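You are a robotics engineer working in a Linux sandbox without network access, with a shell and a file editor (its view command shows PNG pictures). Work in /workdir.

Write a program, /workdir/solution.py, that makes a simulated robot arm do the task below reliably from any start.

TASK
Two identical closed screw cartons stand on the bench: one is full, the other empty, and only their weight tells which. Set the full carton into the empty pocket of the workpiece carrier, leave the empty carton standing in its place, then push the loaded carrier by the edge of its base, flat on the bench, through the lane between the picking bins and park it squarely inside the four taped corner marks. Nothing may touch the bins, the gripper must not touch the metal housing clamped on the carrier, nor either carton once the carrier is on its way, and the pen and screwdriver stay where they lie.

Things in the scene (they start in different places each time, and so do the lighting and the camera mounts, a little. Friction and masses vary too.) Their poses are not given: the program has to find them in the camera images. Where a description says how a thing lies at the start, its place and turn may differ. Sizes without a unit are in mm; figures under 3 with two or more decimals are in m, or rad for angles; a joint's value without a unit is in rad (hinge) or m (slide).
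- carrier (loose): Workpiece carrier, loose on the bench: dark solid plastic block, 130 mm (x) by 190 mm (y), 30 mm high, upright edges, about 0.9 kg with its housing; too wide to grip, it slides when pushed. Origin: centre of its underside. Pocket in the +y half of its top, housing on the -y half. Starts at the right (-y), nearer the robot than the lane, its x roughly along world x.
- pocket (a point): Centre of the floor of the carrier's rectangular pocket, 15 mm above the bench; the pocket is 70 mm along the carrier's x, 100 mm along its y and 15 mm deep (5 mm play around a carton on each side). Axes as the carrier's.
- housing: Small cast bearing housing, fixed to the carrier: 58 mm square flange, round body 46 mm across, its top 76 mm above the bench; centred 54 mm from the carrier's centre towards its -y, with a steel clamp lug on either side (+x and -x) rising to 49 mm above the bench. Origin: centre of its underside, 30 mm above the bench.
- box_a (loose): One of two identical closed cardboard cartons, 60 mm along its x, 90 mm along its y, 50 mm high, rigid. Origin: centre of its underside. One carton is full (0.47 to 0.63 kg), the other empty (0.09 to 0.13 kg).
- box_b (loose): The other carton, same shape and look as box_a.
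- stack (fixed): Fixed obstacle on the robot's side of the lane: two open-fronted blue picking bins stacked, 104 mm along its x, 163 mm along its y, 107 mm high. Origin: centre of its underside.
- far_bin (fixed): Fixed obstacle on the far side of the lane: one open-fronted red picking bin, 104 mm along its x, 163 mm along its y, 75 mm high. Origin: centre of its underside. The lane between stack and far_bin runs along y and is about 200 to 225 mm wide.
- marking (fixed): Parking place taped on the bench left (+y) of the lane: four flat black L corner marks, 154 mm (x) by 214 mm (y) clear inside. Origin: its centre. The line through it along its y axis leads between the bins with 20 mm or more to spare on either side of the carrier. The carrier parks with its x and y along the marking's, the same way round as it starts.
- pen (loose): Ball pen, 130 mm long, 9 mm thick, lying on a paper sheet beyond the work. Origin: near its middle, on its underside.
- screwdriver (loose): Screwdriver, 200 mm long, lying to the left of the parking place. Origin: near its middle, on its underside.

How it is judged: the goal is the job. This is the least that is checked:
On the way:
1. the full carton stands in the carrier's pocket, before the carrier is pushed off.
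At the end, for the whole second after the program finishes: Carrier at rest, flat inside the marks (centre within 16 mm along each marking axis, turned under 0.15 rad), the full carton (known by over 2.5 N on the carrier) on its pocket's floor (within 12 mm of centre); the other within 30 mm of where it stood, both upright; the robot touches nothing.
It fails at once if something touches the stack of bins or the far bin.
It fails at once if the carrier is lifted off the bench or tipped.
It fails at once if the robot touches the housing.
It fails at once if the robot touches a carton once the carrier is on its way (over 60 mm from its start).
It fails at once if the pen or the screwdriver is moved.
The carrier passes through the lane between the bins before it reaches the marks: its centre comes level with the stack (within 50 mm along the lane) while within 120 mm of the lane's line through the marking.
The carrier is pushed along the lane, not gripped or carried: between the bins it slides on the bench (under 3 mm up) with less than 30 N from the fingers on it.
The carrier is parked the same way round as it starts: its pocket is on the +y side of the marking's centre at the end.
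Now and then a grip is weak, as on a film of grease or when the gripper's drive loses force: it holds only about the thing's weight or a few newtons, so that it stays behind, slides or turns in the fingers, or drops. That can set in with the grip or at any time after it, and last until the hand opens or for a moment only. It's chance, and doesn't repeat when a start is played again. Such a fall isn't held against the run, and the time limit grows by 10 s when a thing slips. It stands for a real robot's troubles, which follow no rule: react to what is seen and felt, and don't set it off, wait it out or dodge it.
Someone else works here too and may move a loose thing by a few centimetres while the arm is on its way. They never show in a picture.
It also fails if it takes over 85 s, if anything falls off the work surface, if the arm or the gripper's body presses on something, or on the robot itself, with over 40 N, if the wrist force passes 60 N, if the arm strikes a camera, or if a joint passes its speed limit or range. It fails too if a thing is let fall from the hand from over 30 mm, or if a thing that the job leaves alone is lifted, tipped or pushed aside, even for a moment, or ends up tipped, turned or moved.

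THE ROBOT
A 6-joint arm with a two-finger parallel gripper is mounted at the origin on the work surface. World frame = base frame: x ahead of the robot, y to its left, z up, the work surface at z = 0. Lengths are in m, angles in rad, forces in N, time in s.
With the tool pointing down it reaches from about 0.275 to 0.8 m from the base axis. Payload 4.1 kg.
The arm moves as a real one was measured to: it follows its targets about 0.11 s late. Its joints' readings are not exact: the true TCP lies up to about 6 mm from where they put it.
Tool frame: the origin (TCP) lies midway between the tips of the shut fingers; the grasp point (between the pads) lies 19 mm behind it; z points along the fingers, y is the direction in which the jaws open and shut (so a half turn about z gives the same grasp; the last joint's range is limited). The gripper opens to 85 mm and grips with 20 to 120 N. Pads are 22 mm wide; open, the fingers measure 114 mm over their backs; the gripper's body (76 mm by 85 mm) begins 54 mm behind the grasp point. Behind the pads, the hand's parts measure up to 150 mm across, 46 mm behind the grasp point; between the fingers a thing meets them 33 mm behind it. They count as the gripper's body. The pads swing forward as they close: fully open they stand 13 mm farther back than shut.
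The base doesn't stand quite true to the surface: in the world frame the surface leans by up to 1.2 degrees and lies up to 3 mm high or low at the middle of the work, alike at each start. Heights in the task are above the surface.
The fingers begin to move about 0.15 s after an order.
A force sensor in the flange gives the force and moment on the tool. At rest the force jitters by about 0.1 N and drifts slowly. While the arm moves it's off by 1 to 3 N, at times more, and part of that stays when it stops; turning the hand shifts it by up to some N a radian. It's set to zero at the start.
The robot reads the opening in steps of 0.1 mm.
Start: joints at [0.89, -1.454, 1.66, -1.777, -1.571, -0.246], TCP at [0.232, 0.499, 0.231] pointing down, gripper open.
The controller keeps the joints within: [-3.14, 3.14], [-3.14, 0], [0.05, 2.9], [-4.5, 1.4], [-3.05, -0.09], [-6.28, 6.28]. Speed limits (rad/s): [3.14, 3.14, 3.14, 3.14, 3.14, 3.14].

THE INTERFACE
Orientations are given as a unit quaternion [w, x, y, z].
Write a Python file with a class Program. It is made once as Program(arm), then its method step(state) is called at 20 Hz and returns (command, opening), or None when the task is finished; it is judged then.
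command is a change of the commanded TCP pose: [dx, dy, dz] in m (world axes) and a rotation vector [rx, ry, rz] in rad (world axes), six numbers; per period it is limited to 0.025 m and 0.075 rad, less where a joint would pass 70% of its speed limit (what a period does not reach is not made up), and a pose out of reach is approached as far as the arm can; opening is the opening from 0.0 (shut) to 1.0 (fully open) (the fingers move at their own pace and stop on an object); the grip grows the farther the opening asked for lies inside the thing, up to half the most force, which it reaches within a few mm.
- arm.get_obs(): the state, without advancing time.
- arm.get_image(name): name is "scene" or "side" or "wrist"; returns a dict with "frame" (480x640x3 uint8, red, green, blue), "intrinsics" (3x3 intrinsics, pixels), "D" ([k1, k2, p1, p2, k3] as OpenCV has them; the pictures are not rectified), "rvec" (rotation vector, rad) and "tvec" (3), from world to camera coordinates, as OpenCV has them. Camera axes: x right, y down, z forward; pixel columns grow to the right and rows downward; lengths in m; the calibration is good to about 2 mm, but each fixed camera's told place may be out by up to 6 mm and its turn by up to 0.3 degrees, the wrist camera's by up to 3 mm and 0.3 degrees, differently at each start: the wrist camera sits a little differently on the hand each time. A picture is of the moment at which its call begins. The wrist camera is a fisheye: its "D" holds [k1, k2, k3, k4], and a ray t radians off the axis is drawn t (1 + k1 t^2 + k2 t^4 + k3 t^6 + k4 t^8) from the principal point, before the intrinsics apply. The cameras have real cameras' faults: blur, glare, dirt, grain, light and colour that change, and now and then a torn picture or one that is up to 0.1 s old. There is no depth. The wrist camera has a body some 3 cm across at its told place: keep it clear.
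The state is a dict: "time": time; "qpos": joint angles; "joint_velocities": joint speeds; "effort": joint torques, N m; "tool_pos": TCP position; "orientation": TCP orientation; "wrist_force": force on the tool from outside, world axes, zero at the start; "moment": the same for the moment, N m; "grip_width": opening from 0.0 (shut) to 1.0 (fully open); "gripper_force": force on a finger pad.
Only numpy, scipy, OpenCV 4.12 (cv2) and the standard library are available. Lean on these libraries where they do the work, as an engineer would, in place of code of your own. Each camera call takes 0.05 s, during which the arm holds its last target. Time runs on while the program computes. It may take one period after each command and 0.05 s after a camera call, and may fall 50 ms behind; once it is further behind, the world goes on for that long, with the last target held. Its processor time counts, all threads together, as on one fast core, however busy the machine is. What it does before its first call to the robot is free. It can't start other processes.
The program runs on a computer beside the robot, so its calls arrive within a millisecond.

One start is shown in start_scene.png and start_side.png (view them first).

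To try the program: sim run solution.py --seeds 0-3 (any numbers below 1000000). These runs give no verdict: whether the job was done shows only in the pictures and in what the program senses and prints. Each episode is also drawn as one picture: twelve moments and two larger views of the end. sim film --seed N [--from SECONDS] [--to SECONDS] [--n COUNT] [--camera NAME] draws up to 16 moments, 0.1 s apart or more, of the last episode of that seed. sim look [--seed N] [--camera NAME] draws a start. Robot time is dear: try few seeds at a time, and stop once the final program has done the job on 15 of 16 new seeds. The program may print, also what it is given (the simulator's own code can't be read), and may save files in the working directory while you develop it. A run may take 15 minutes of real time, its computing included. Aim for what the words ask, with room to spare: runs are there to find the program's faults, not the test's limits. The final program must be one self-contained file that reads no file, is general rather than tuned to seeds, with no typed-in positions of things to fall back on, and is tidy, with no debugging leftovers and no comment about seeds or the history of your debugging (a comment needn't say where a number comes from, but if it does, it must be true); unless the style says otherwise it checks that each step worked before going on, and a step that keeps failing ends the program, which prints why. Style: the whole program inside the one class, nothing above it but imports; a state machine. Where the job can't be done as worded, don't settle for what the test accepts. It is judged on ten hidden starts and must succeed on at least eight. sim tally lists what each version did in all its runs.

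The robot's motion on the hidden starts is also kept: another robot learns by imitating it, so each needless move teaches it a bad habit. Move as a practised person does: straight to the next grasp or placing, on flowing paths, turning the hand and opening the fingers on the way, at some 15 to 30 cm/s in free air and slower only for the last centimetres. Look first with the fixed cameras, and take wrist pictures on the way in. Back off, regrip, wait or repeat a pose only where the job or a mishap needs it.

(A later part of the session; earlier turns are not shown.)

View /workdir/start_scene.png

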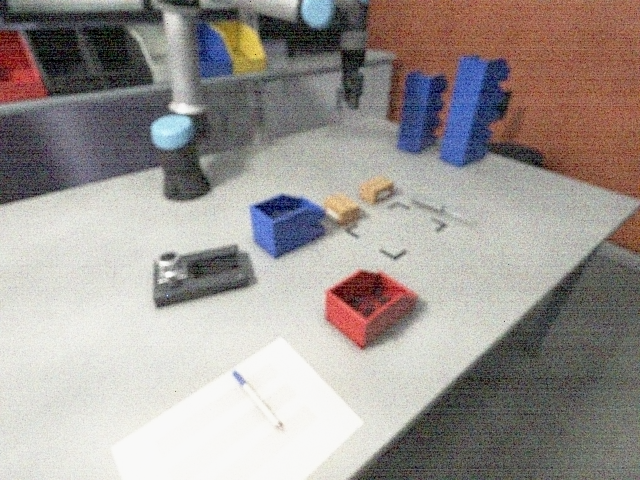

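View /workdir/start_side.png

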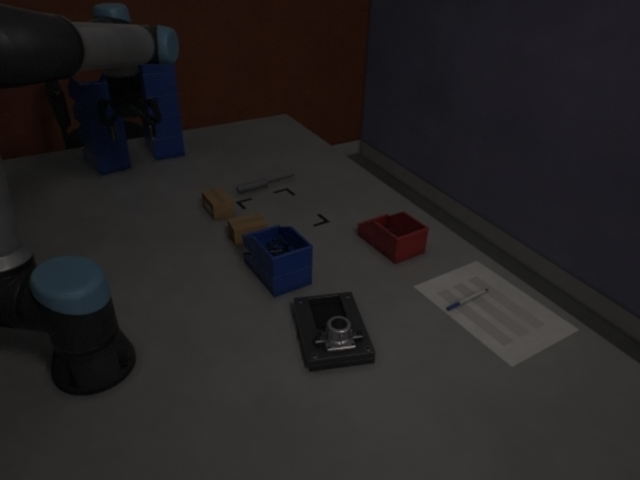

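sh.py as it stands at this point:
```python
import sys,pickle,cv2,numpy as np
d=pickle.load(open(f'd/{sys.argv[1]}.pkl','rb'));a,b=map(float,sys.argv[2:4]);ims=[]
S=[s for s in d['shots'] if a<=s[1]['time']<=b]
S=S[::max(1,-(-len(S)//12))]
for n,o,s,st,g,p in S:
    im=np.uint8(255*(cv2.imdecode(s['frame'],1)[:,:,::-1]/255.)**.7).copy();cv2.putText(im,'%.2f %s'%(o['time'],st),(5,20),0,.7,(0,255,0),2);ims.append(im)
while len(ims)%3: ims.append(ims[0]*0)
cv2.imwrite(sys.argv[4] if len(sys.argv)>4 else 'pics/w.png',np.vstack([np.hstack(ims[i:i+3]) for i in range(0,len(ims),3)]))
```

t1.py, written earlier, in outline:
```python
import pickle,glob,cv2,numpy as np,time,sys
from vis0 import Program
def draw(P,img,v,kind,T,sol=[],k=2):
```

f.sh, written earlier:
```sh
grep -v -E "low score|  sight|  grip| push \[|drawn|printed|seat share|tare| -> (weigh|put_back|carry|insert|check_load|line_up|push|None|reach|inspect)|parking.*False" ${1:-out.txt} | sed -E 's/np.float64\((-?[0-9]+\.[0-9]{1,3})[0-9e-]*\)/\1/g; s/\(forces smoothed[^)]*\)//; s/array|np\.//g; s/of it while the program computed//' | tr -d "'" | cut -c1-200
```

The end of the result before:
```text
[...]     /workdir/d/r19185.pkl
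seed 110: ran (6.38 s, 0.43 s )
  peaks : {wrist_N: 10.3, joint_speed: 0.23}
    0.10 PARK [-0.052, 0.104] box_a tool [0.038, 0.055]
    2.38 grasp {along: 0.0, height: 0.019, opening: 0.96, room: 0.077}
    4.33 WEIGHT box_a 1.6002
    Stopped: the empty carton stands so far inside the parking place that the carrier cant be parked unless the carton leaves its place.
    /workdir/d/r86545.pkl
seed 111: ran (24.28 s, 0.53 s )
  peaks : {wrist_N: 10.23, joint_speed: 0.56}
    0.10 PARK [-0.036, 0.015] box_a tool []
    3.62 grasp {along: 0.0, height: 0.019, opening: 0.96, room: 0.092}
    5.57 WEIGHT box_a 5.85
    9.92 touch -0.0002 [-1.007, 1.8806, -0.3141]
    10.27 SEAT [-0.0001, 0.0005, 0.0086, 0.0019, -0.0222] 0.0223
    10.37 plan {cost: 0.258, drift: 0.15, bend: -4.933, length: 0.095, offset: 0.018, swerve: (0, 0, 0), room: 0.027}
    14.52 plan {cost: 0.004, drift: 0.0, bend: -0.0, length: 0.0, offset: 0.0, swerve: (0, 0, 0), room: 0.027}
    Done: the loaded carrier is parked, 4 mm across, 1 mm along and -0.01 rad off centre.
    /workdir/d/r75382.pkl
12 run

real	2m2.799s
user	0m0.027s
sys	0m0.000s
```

```bash
cd /workdir; show(){ awk -v S="$1:" -v a=$2 -v b=$3 '/^seed/{s=$2} {t=$1+0} (s==S&&t>a&&t<b)' out.txt | cut -c1-170; echo; }; show 101 3 8; show 108 10 14.5 | grep -v grip; show 109 1.5 6|grep -v -E "marking|screw"; show 111 1.5 3.7|grep -v -E "marking|screw"; show 103 20 30; grep -h "parking {" out.txt | grep -E "room': np.float64\(-" | cut -c1-300
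python3 sh.py r01091 3.3 8.2 pics/a.png; python3 sh.py r21343 10.9 11.6 pics/b.png; python3 sh.py r19185 2.3 3.0 pics/c.png; python3 sh.py r75382 2.1 2.8 pics/d.png
python3 -c "
import cv2,numpy as np
I=[cv2.imread(f'pics/{n}.png') for n in 'abcd'];cv2.imwrite('pics/w.png',np.vstack([i[:480] for i in I]))"
```

View /workdir/pics/w.png

```text
    3.02 -> weigh
    3.37 tare [-0.2885, -0.1171, -0.7137, 0.0497, -0.0652, 0.1424] 0.6895
    3.42   grip [-0.0163, 0.0002, -0.0, -0.0197, 0.0014] share 0.95 slack 0.00037 w 0.6895 F 65.631 4.1608
    4.12   grip [-0.0161, 0.0003, 0.0, -0.0313, 0.0068] share 0.95 slack 0.00042 w 0.6964 F 17.4456 -1.858
    4.22 -> set_down
    5.12 -> recover
    5.37 -> reach
    5.42   sight box_b [0.4534, 0.4963, 1.9185, -0.0002, 0.0] share 0.45 0.44 slack 0.00038 z 0.0266
    5.62   sight box_b [0.4537, 0.4956, 1.9186, -0.0002, 0.0] share 0.51 0.49 slack 0.00037 z 0.0335
    5.82   sight box_b [0.4545, 0.4933, 1.9215, -0.001, 0.0] share 0.63 0.62 slack 0.00042 z 0.0738
    6.02   sight box_b [0.4584, 0.4829, 1.9237, -0.0011, 0.0] share 0.97 0.89 slack 0.00044 z 0.0934
    6.22   sight box_b [0.4544, 0.4936, 1.9244, -0.0004, 0.0] share 0.62 0.64 slack 0.00042 z 0.074
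    6.42   sight box_b [0.4543, 0.494, 1.9227, -0.0008, 0.0] share 0.66 0.65 slack 0.00041 z 0.0691
    6.52 grasp {'along': np.float64(0.008), 'height': np.float64(0.019), 'opening': np.float64(0.96), 'room': np.float64(0.01446411769523662)}
    7.27 -> weigh
    7.62 tare [-0.0917, -0.1368, -0.1727, -0.1246, -0.3226, -0.0582] 0.6895
    7.67   grip [-0.0131, 0.0005, 0.0, -0.0176, -0.0385] share 0.52 slack 0.00047 w 0.6895 F 65.4806 3.1562
    7.77   grip [-0.0132, 0.0005, 0.0, -0.0176, -0.0322] share 0.52 slack 0.00048 w 0.6895 F 65.4835 3.2491
    7.87   grip [-0.0133, 0.0004, 0.0, -0.0153, -0.1666] share 0.55 slack 0.00052 w 0.6895 F 65.4842 3.0016
    7.87 -> recover

    10.75   sight carrier [0.3572, -0.3351, -0.2361, 0.0012, 0.0] share 0.91 0.66 slack 0.00180 z 0.0808
    10.95   sight carrier [0.3578, -0.3351, -0.2257, 0.0037, 0.0] share 0.81 0.65 slack 0.00150 z 0.0805
    11.15   sight carrier [0.3575, -0.3348, -0.2411, 0.01, 0.0] share 0.89 0.78 slack 0.00153 z 0.0716
    11.35   sight carrier [0.3573, -0.3349, -0.2429, 0.0101, 0.0] share 0.75 0.64 slack 0.00144 z 0.0632
    11.55   sight carrier [0.3573, -0.3348, -0.2429, 0.0101, 0.0] share 0.75 0.64 slack 0.00142 z 0.0627
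    11.75   sight carrier [0.3573, -0.3348, -0.2428, 0.0102, 0.0] share 0.73 0.64 slack 0.00141 z 0.0627
    11.95   sight carrier [0.3573, -0.3348, -0.2429, 0.0102, 0.0] share 0.73 0.63 slack 0.00142 z 0.0627
    12.15   sight carrier [0.3573, -0.3348, -0.2428, 0.0102, 0.0] share 0.73 0.63 slack 0.00142 z 0.0627
    12.35   sight carrier [0.3573, -0.3348, -0.2429, 0.0102, 0.0] share 0.73 0.63 slack 0.00141 z 0.0627
    12.55   sight carrier [0.3573, -0.3348, -0.2429, 0.0102, 0.0] share 0.73 0.63 slack 0.00141 z 0.0627
    12.75   sight carrier [0.3573, -0.3348, -0.2429, 0.0102, 0.0] share 0.75 0.63 slack 0.00142 z 0.0627
    12.95 -> relocate
    13.05 -> carry
    13.32   sight carrier [0.3574, -0.3348, -0.2411, 0.0102, 0.0] share 0.75 0.64 slack 0.00141 z 0.063
    13.53   sight carrier [0.3538, -0.3371, -0.2605, 0.0048, 0.0] share 0.78 0.62 slack 0.00107 z 0.0726
    13.72   sight carrier [0.3534, -0.3375, -0.2414, -0.0033, 0.0] share 0.90 0.68 slack 0.00026 z 0.069
    13.82 -> insert

    2.07   sight box_b [0.4805, 0.3076, 2.714, -0.0002, 0.0] share 0.64 0.59 slack 0.00092 z 0.1419
    2.27   sight box_b [0.4863, 0.3053, 2.724, -0.0018, 0.0] share 0.57 0.55 slack 0.00072 z 0.1268
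    2.47   sight box_b [0.4996, 0.2996, 2.7216, -0.0023, 0.0] share 0.96 0.87 slack 0.00037 z 0.1098
    2.67   sight box_b [0.4894, 0.3041, 2.7245, -0.0019, 0.0] share 0.61 0.59 slack 0.00045 z 0.0846
    2.87   sight box_b [0.489, 0.3043, 2.7237, -0.0018, 0.0] share 0.63 0.63 slack 0.00043 z 0.07
    3.07   sight box_b [0.4889, 0.3044, 2.7234, -0.002, 0.0] share 0.62 0.63 slack 0.00042 z 0.069
    3.27   sight box_b [0.4888, 0.3044, 2.7231, -0.002, 0.0] share 0.62 0.63 slack 0.00042 z 0.069
    3.47   sight box_b [0.4889, 0.3044, 2.7232, -0.002, 0.0] share 0.62 0.63 slack 0.00042 z 0.069
    3.67   sight box_b [0.4889, 0.3044, 2.7231, -0.002, 0.0] share 0.62 0.63 slack 0.00042 z 0.069
    3.87   sight box_b [0.4889, 0.3043, 2.7232, -0.002, 0.0] share 0.62 0.63 slack 0.00042 z 0.069
    4.07   sight box_b [0.4889, 0.3043, 2.7229, -0.002, 0.0] share 0.62 0.62 slack 0.00042 z 0.069
    4.27   sight box_b [0.4888, 0.3044, 2.7232, -0.0019, 0.0] share 0.62 0.63 slack 0.00042 z 0.069
    4.47   sight box_b [0.4889, 0.3043, 2.7229, -0.0019, 0.0] share 0.61 0.63 slack 0.00042 z 0.069
    4.67 -> relocate
    4.77 -> reach
    5.05   sight box_b [0.4889, 0.3043, 2.7231, -0.002, 0.0] share 0.61 0.63 slack 0.00042 z 0.0693
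    5.25   sight box_b [0.4907, 0.3035, 2.722, -0.0022, 0.0] share 0.61 0.61 slack 0.00044 z 0.0847
    5.45   sight box_b [0.4993, 0.2999, 2.722, -0.0021, 0.0] share 0.95 0.86 slack 0.00031 z 0.0924
    5.65   sight box_b [0.4994, 0.2998, 2.7217, -0.0019, 0.0] share 0.96 0.86 slack 0.00028 z 0.073
    5.75 grasp {'along': np.float64(0.0), 'height': np.float64(0.019), 'opening': np.float64(0.96), 'room': np.float64(0.018042397823022735)}

    1.92   sight box_a [0.4815, 0.4445, 2.9116, -0.0044, 0.0] share 0.49 0.44 slack 0.00123 z 0.1632
    2.12   sight box_a [0.4826, 0.4451, 2.9363, 0.0007, 0.0] share 0.63 0.53 slack 0.00092 z 0.1496
    2.32   sight box_a [0.4874, 0.4441, 2.9363, -0.0025, 0.0] share 0.56 0.46 slack 0.00084 z 0.1358
    2.52   sight box_b [0.4311, 0.2592, 3.0044, 0.0048, 0.0] share 0.75 0.67 slack 0.00099 z 0.1235
    2.52   sight box_a [0.5034, 0.4413, 2.935, -0.0031, 0.0] share 0.95 0.80 slack 0.00047 z 0.1235
    2.72   sight box_b [0.4313, 0.2542, 3.0059, -0.0018, 0.0] share 0.79 0.61 slack 0.00060 z 0.1115
    2.72   sight box_a [0.5034, 0.4417, 2.9372, -0.0028, 0.0] share 0.96 0.82 slack 0.00038 z 0.1115
    2.92   sight box_b [0.4311, 0.2548, 3.0076, -0.0013, 0.0] share 0.94 0.76 slack 0.00048 z 0.0894
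    2.92   sight box_a [0.493, 0.4439, 2.9421, -0.0026, 0.0] share 0.60 0.53 slack 0.00049 z 0.0894
    3.12   sight box_b [0.4313, 0.2538, 2.9996, -0.0026, 0.0] share 0.97 0.86 slack 0.00053 z 0.072
    3.12   sight box_a [0.495, 0.4436, 2.9437, -0.0021, 0.0] share 0.64 0.57 slack 0.00040 z 0.072
    3.32   sight box_a [0.5032, 0.442, 2.9416, -0.0027, 0.0] share 0.94 0.84 slack 0.00036 z 0.069
    3.52   sight box_a [0.5032, 0.442, 2.9412, -0.0022, 0.0] share 0.94 0.83 slack 0.00029 z 0.069
    3.62 grasp {'along': np.float64(0.0), 'height': np.float64(0.019), 'opening': np.float64(0.96), 'room': np.float64(0.0923685808319955)}

    20.18   sight carrier [0.5706, -0.0076, 0.072, -0.0025, 0.0] share 0.86 0.64 slack 0.00012 z 0.0081
    20.18 push [0.0038, -0.2021, -0.0062] rel [-0.0015, 0.002, -0.0015] room 0.0418 [0.9457, -1.4421, -1.3235]
    20.48   sight carrier [0.5673, 0.0252, 0.0751, -0.0025, 0.0] share 0.86 0.63 slack 0.00012 z 0.0081
    20.48 push [0.003, -0.1692, -0.0032] rel [-0.0015, 0.0021, -0.001] room 0.042 [1.6412, -1.6164, -1.1731]
    20.78   sight carrier [0.5638, 0.058, 0.0777, -0.0026, 0.0] share 0.86 0.63 slack 0.00012 z 0.0081
    20.78 push [0.0021, -0.1362, -0.0005] rel [-0.0016, 0.0021, 0.0001] room 0.0421 [0.8389, -1.4205, -0.4662]
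    21.08   sight carrier [0.5604, 0.0908, 0.078, -0.0028, 0.0] share 0.85 0.62 slack 0.00012 z 0.0081
    21.08 push [0.0013, -0.1032, -0.0003] rel [-0.0016, 0.0021, -0.0003] room 0.0421 [0.9528, -1.4116, -0.5672]
    21.38   sight carrier [0.5574, 0.1236, 0.0774, -0.0029, 0.0] share 0.87 0.62 slack 0.00012 z 0.0082
    21.38 push [0.0008, -0.0703, -0.0008] rel [-0.0016, 0.002, -0.0008] room 0.0423 [0.9972, -1.6104, -0.5798]
    21.38   sight marking [0.5557, 0.1965, 0.0839, -0.0024, 0.0] share 0.71 0.67 slack 0.00146 z 0.0082
    21.68   sight carrier [0.5546, 0.1563, 0.0765, -0.0027, 0.0] share 0.79 0.61 slack 0.00012 z 0.0082
    21.68 push [0.0006, -0.0374, -0.0018] rel [-0.0018, 0.0019, -0.0018] room 0.0427 [1.0422, -1.435, -0.2553]
    21.68   sight marking [0.5556, 0.1997, 0.0794, -0.0022, 0.0] share 0.67 0.62 slack 0.00101 z 0.0082
    21.98   sight carrier [0.5522, 0.185, 0.078, -0.0025, 0.0] share 0.83 0.60 slack 0.00012 z 0.0082
    21.98 push [-0.0046, -0.0144, -0.0014] rel [-0.0017, 0.002, -0.0007] room 0.0529 [0.721, -0.6431, -0.263]
    21.98   sight marking [0.5615, 0.1975, 0.0249, -0.0016, 0.0] share 0.69 0.52 slack 0.00050 z 0.0082
    22.23 -> inspect
    23.03   sight carrier [0.5517, 0.1985, 0.0814, -0.0035, 0.0] share 0.85 0.59 slack 0.00021 z 0.0892
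    23.13 -> None

    4.58 parking {'cost': np.float64(0.7955771641075424), 'offset': array([0.009, 0.   ]), 'pose': array([0.53501026, 0.27831494, 2.70216164]), 'moved': np.False_, 'room': np.float64(-0.0800471455134428), 'tool_room': np.float64(0.04218020687914803)} [0.0, 0.0, 0.0]
    7.70 parking {'cost': np.float64(0.6719017598350101), 'offset': array([ 0.009, -0.009]), 'pose': array([0.49942827, 0.29981527, 2.72170565]), 'moved': np.False_, 'room': np.float64(-0.051242570973612456), 'tool_room': np.float64(-0.004972356799628014)} [0.0, 0.0, 0.0]
    4.33 parking {'cost': np.float64(0.47844529496816346), 'offset': array([0.009, 0.   ]), 'pose': array([0.52808679, 0.26152643, 1.29839953]), 'moved': np.False_, 'room': np.float64(-0.04040566187102044), 'tool_room': np.float64(0.038870021132715954)} [0.0, 0.0, 0.0]
```

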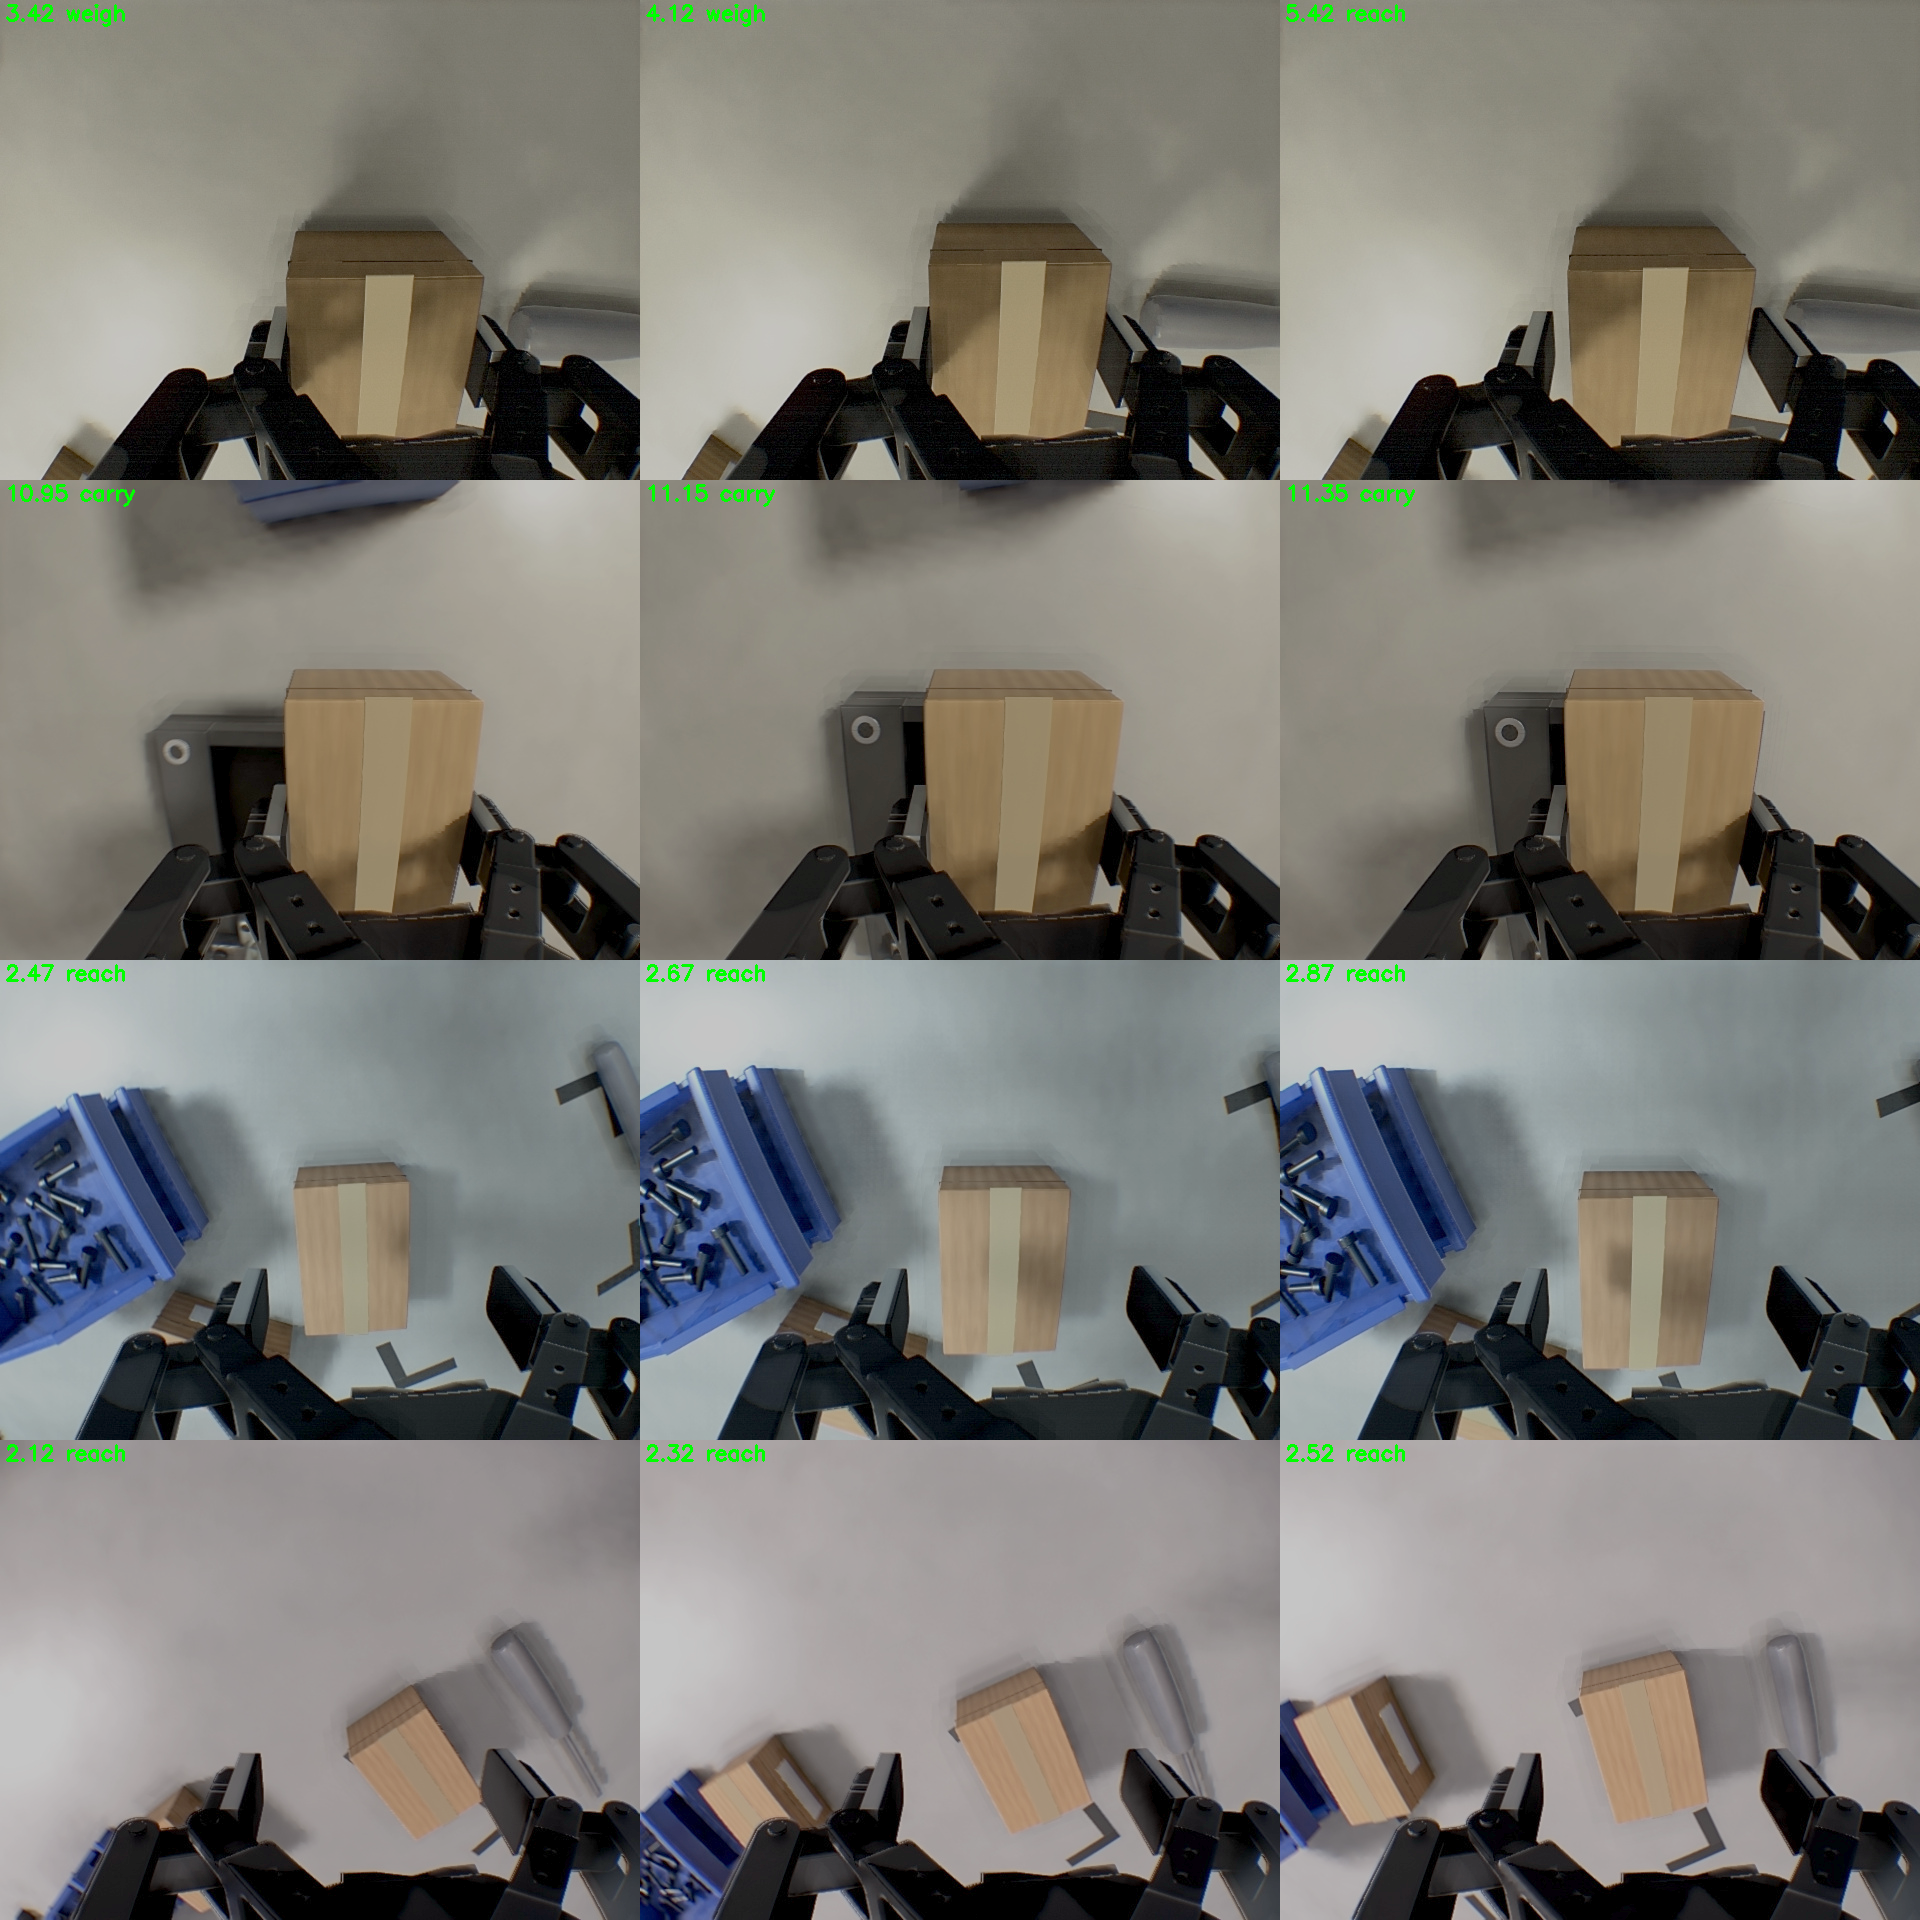

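```bash
cd /workdir; awk '/^seed/{s=$2} (s=="103:"||s=="108:"||s=="111:")&&/sight marking/{print s,$0}' out.txt | cut -c1-120
cat > t11.py <<'E'
import pickle,numpy as np
from dev import Program
from types import SimpleNamespace as N
np.set_printoptions(precision=4,suppress=True,linewidth=160)
P=Program.__new__(Program);P.rest=None;P.parking_offset=np.zeros(2)
for r,n in(('r70538','box_b'),('r19185','box_b'),('r86545','box_a')):
    P.poses=pickle.load(open(f'd/{r}.pkl','rb'))['poses'];m=P.poses['marking']
    print({k:P.relative(m,P.poses[k]) for k in(n,'stack','screwdriver')})
d=pickle.load(open('d/r21343.pkl','rb'));P.poses=[s for s in d['shots'] if s[3]=='line_up' and s[1]['time']>19.7][0][5];print(P.poses,vars(P.plan_push(.3)))
E
python3 t11.py; awk '/^seed/{s=$2} s=="108:"&&/push \[/' out.txt | cut -c1-150 | head -14
```

```text
103:     21.38   sight marking [0.5557, 0.1965, 0.0839, -0.0024, 0.0] share 0.71 0.67 slack 0.00146 z 0.0082
103:     21.68   sight marking [0.5556, 0.1997, 0.0794, -0.0022, 0.0] share 0.67 0.62 slack 0.00101 z 0.0082
103:     21.98   sight marking [0.5615, 0.1975, 0.0249, -0.0016, 0.0] share 0.69 0.52 slack 0.00050 z 0.0082
108:     2.00   sight marking [0.6008, 0.1817, -0.0406, -0.001, 0.0] share 1.00 0.94 slack 0.00155 z 0.13
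108:     2.20   sight marking [0.6014, 0.1818, -0.0371, -0.0013, 0.0] share 1.00 0.97 slack 0.00120 z 0.1112
108:     4.15   sight marking [0.6012, 0.1821, -0.0371, -0.0017, 0.0] share 1.00 0.99 slack 0.00126 z 0.0309
108:     5.05   sight marking [0.6013, 0.1821, -0.0374, -0.0017, 0.0] share 1.00 0.99 slack 0.00119 z 0.02
108:     5.35   sight marking [0.6008, 0.1824, -0.0386, 0.0003, 0.0] share 1.00 0.99 slack 0.00084 z 0.0443
108:     5.60   sight marking [0.6008, 0.1808, -0.034, -0.0005, 0.0] share 1.00 0.87 slack 0.00123 z 0.0872
108:     5.80   sight marking [0.6039, 0.179, -0.0328, -0.005, 0.0] share 0.96 0.73 slack 0.00105 z 0.0981
108:     6.00   sight marking [0.603, 0.1806, -0.0384, -0.0029, 0.0] share 1.00 0.90 slack 0.00161 z 0.1037
108:     6.20   sight marking [0.6035, 0.1794, -0.0376, -0.0044, 0.0] share 1.00 0.96 slack 0.00211 z 0.0865
108:     8.15   sight marking [0.6033, 0.18, -0.0375, -0.0031, 0.0] share 1.00 0.98 slack 0.00170 z 0.0307
108:     8.45   sight marking [0.6034, 0.1799, -0.0371, -0.0032, 0.0] share 1.00 0.97 slack 0.00169 z 0.0336
108:     8.75   sight marking [0.6027, 0.1812, -0.0406, -0.0018, 0.0] share 1.00 0.92 slack 0.00209 z 0.0757
108:     9.05   sight marking [0.6056, 0.1807, -0.0413, -0.0038, 0.0] share 0.98 0.94 slack 0.00069 z 0.0808
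108:     9.35   sight marking [0.6044, 0.1812, -0.0373, -0.0019, 0.0] share 0.92 0.83 slack 0.00030 z 0.0806
108:     9.65   sight marking [0.6052, 0.18, -0.0408, -0.0023, 0.0] share 0.94 0.77 slack 0.00032 z 0.0805
108:     26.57   sight marking [0.6048, 0.1842, -0.0388, -0.0059, 0.0] share 1.00 0.98 slack 0.00324 z 0.0081
108:     26.88   sight marking [0.6046, 0.1833, -0.0352, -0.0047, 0.0] share 1.00 0.97 slack 0.00186 z 0.0081
108:     27.18   sight marking [0.6047, 0.1824, -0.0349, -0.0034, 0.0] share 1.00 0.98 slack 0.00156 z 0.0081
108:     27.48   sight marking [0.6048, 0.182, -0.0365, -0.0028, 0.0] share 1.00 0.98 slack 0.00137 z 0.0081
108:     27.77   sight marking [0.6046, 0.1819, -0.038, -0.0031, 0.0] share 1.00 0.97 slack 0.00045 z 0.0081
108:     28.68   sight marking [0.6042, 0.1821, -0.0348, -0.0033, 0.0] share 0.98 0.93 slack 0.00037 z 0.0892
111:     1.62   sight marking [0.5575, 0.3375, 0.0303, 0.0001, 0.0] share 1.00 0.90 slack 0.00206 z 0.184
111:     3.32   sight marking [0.5594, 0.3381, 0.0307, -0.0007, 0.0] share 1.00 0.97 slack 0.00073 z 0.069
111:     3.52   sight marking [0.5595, 0.3381, 0.0313, -0.0007, 0.0] share 1.00 0.98 slack 0.00072 z 0.069
111:     6.07   sight marking [0.5626, 0.3401, 0.0592, -0.0012, 0.0] share 0.86 0.78 slack 0.00062 z 0.0757
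111:     6.37   sight marking [0.5611, 0.3386, 0.0415, -0.0013, 0.0] share 0.91 0.75 slack 0.00036 z 0.0805
111:     6.67   sight marking [0.5606, 0.3373, 0.0285, -0.001, 0.0] share 0.89 0.75 slack 0.00023 z 0.0806
111:     6.97   sight marking [0.5605, 0.3373, 0.0327, -0.0005, 0.0] share 0.80 0.77 slack 0.00042 z 0.0806
111:     7.27   sight marking [0.5608, 0.3363, 0.0371, -0.0009, 0.0] share 0.85 0.70 slack 0.00070 z 0.0806
111:     7.57   sight marking [0.564, 0.3374, 0.0309, -0.004, 0.0] share 1.00 0.86 slack 0.00304 z 0.0806
111:     22.77   sight marking [0.5593, 0.3372, 0.0346, -0.0003, 0.0] share 1.00 0.95 slack 0.00031 z 0.0892
{'box_b': array([-0.0283, -0.0861,  2.8107]), 'stack': array([-0.1446, -0.2338, -0.0053]), 'screwdriver': array([-0.0147,  0.1533, -0.1315])}
{'box_b': array([-0.0577, -0.0995,  2.7627]), 'stack': array([-0.1507, -0.2629,  0.0465]), 'screwdriver': array([0.001 , 0.1221, 0.431 ])}
{'box_a': array([-0.0556, -0.0652,  1.3249]), 'stack': array([-0.145 , -0.2383,  0.0232]), 'screwdriver': array([-0.0181,  0.1536,  0.1365])}
{'stack': array([ 0.4456, -0.0621, -0.0322]), 'far_bin': array([ 0.7562, -0.1057, -0.0023]), 'carrier': array([ 0.4903, -0.3646, -0.4836]), 'box_a': array([ 0.3622, -0.3015,  1.3294]), 'box_b': array([0.5081, 0.2803, 0.9598]), 'marking': array([ 0.6044,  0.1807, -0.0386]), 'pen': array([ 0.7652, -0.2387,  0.    ]), 'screwdriver': array([ 0.5704,  0.5227, -0.03  ])} {'cost': np.float64(0.0005133492356118095), 'face': namespace(heading=1.5707963267948966, depth=0.095, tilt=0.44, gyration=0.095), 'drift': np.float64(0.0), 'bend': np.float64(-0.0), 'length': np.float64(0.0), 'offset': np.float64(0.0), 'swerve': (0, 0, 0), 'room': np.float64(0.035000242450324376)}
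    18.32 push [-0.2102, -0.5259, -0.2477] rel [-0.001, 0.0011, -0.0086] room 0.0966 [-4.4214, 0.535, 0.4051]
    18.62 push [-0.1784, -0.5295, -0.301] rel [-0.0009, 0.0012, -0.0081] room 0.0888 [-4.1799, 0.0655, -0.3497]
    18.93 push [-0.1468, -0.5355, -0.3532] rel [-0.001, 0.0011, -0.0084] room 0.0935 [-3.9261, 1.0958, 0.7366]
    19.23 push [-0.1165, -0.5426, -0.4039] rel [-0.001, 0.0012, -0.0086] room 0.0996 [-3.5675, 0.9847, 0.2136]
    19.52 push [-0.0977, -0.5479, -0.437] rel [-0.0011, 0.0011, -0.0093] room 0.1043 [-3.502, 1.1719, 0.6914]
    22.38 push [-0.0906, -0.5506, -0.4355] rel [-0.002, 0.0007, -0.0066] room 0.1044 [-1.447, -0.5814, -0.1301]
    22.68 push [-0.0709, -0.5314, -0.3923] rel [-0.0025, 0.0002, -0.0092] room 0.0864 [-2.8123, -1.5443, -0.4149]
    22.98 push [-0.0501, -0.5091, -0.3371] rel [-0.0025, -0.0001, -0.0099] room 0.0681 [-2.8709, -1.4988, -1.3644]
    23.27 push [-0.0311, -0.4857, -0.2743] rel [-0.0026, -0.0001, -0.0104] room 0.047 [-2.0611, -1.7369, -1.0357]
    23.57 push [-0.0154, -0.4598, -0.2076] rel [-0.0026, -0.0002, -0.0111] room 0.0413 [-2.2022, -2.1525, -1.1976]
    23.88 push [-0.0048, -0.4305, -0.1458] rel [-0.0026, -0.0003, -0.0128] room 0.0397 [-1.5114, -2.4901, -1.871]
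    24.18 push [0.0013, -0.399, -0.094] rel [-0.0027, -0.0003, -0.0126] room 0.0369 [-1.2389, -2.8699, -2.0731]
    24.48 push [0.0044, -0.3665, -0.0554] rel [-0.0027, -0.0002, -0.012] room 0.036 [-1.4389, -2.6047, -2.0716]
    24.77 push [0.0048, -0.3336, -0.027] rel [-0.0026, 0.0009, -0.0077] room 0.0366 [-0.9657, -2.481, -2.4908]
```

```bash
cd /workdir; python3 sh.py r42575 4.6 6.3 pics/a.png; python3 sh.py r42575 21.3 23.2 pics/b.png; python3 -c "
import cv2,numpy as np
I=[cv2.imread(f'pics/{n}.png') for n in 'ab'];cv2.imwrite('pics/w.png',np.vstack([I[0][:960],I[1][:960]]))
import pickle;d=pickle.load(open('d/r42575.pkl','rb'));print(d['shots'][4][5])"
```

View /workdir/pics/w.png

```text
{'stack': array([ 0.41391184, -0.06288467,  0.10065821]), 'far_bin': array([ 0.7379745 , -0.0697198 ,  0.07031953]), 'carrier': array([ 0.37275391, -0.27248736, -0.01185272]), 'box_a': array([0.4027054 , 0.45074982, 1.31421418]), 'box_b': array([0.42224822, 0.35393293, 1.28946652]), 'marking': array([0.55103378, 0.19359792, 0.07824174]), 'pen': array([ 0.7439745, -0.1967198,  0.       ]), 'screwdriver': array([ 0.55303378,  0.55159792, -0.45      ])}
```

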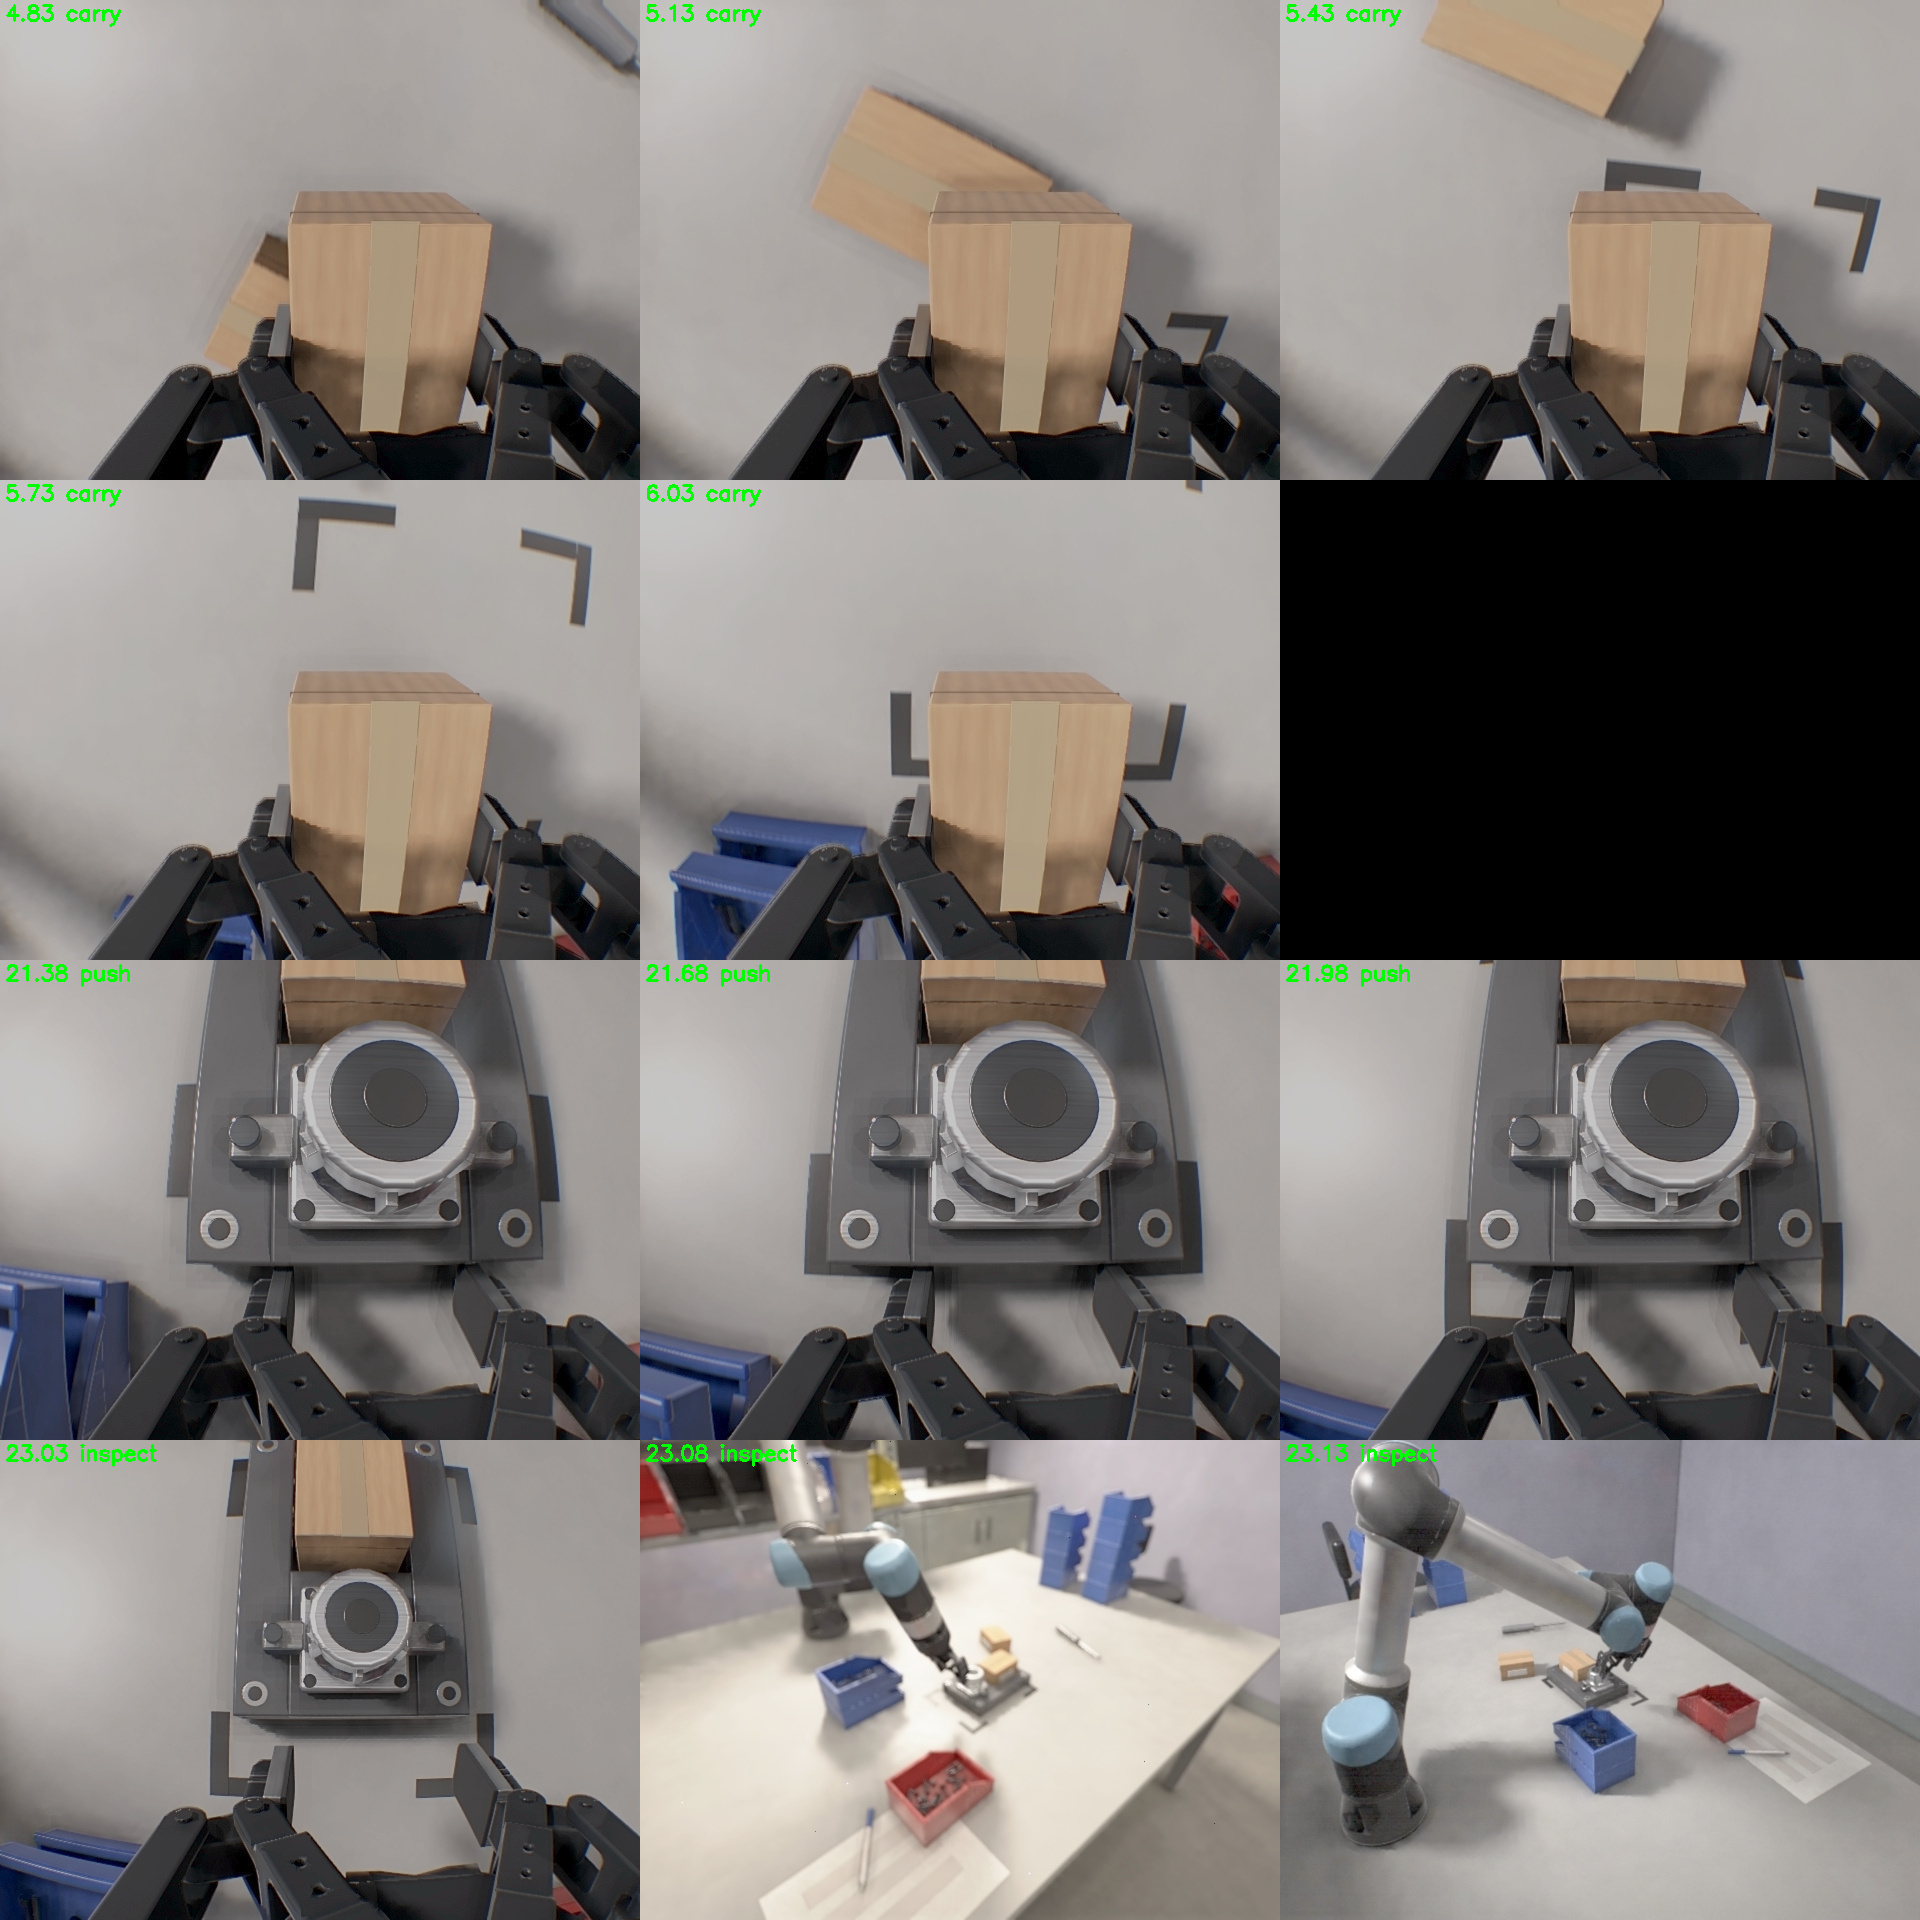

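```bash
cd /workdir; cat > t12.py <<'E'
import pickle,cv2,numpy as np,sys,glob
from dev import Program
from t1 import draw
np.set_printoptions(precision=3,suppress=True,linewidth=160)
P=Program.__new__(Program);P.models=P.build_models();P.bench=P.plane(*P.BENCH_FELT)
d=pickle.load(open('d/r42575.pkl','rb'));o=d['shots'][4][5]
S=[dict(s[2],frame=cv2.imdecode(s[2]['frame'],1)) for s in d['shots'][:2]];V=[P.make_view(n,s) for n,s in zip(('scene','side'),S)]
sol=sum([P.solids(P.kind(k),P.frame(*o[k])) for k in('stack','far_bin','carrier','box_a','box_b')],[])
lane=(o['stack']+o['far_bin'])/2
for W in (V,V[:1],V[1:]): print([(round(a,2),b) for a,b in P.search('marking',W,lane[:2]+(-.07,.1),lane[:2]+(.07,.35),lane[2]+np.arange(-.12,.13,.04),sol)[:3]])
ims=[]
for v,s in zip(V,S):
    img=cv2.resize(s['frame'][:,:,::-1],None,fx=3,fy=3);draw(P,img,v,'marking',P.frame(*o['marking']),sol,3);ims.append(cv2.getRectSubPix(img,(800,500),tuple(P.project(v,np.array([[.55,.18,0]]))[0]*3)))
    f=P.fit('marking',v,P.frame(*o['marking']),sol);print(f.share,P.unframe(f.T))
cv2.imwrite('pics/w.png',np.hstack(ims))
E
python3 t12.py
```

View /workdir/pics/w.png

```text
[(0.16, array([0.55 , 0.194, 0.085])), (0.13, array([0.55 , 0.194, 0.045])), (0.11, array([0.554, 0.19 , 0.125]))]
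[(0.29, array([0.554, 0.17 , 0.085])), (0.24, array([0.554, 0.17 , 0.045])), (0.19, array([0.558, 0.166, 0.125]))]
[(0.61, array([0.55 , 0.194, 0.085])), (0.54, array([0.55 , 0.194, 0.045])), (0.49, array([0.554, 0.194, 0.125]))]
0.275 [0.553 0.2   0.08  0.    0.   ]
0.9606299212598425 [0.551 0.194 0.078 0.    0.   ]
```

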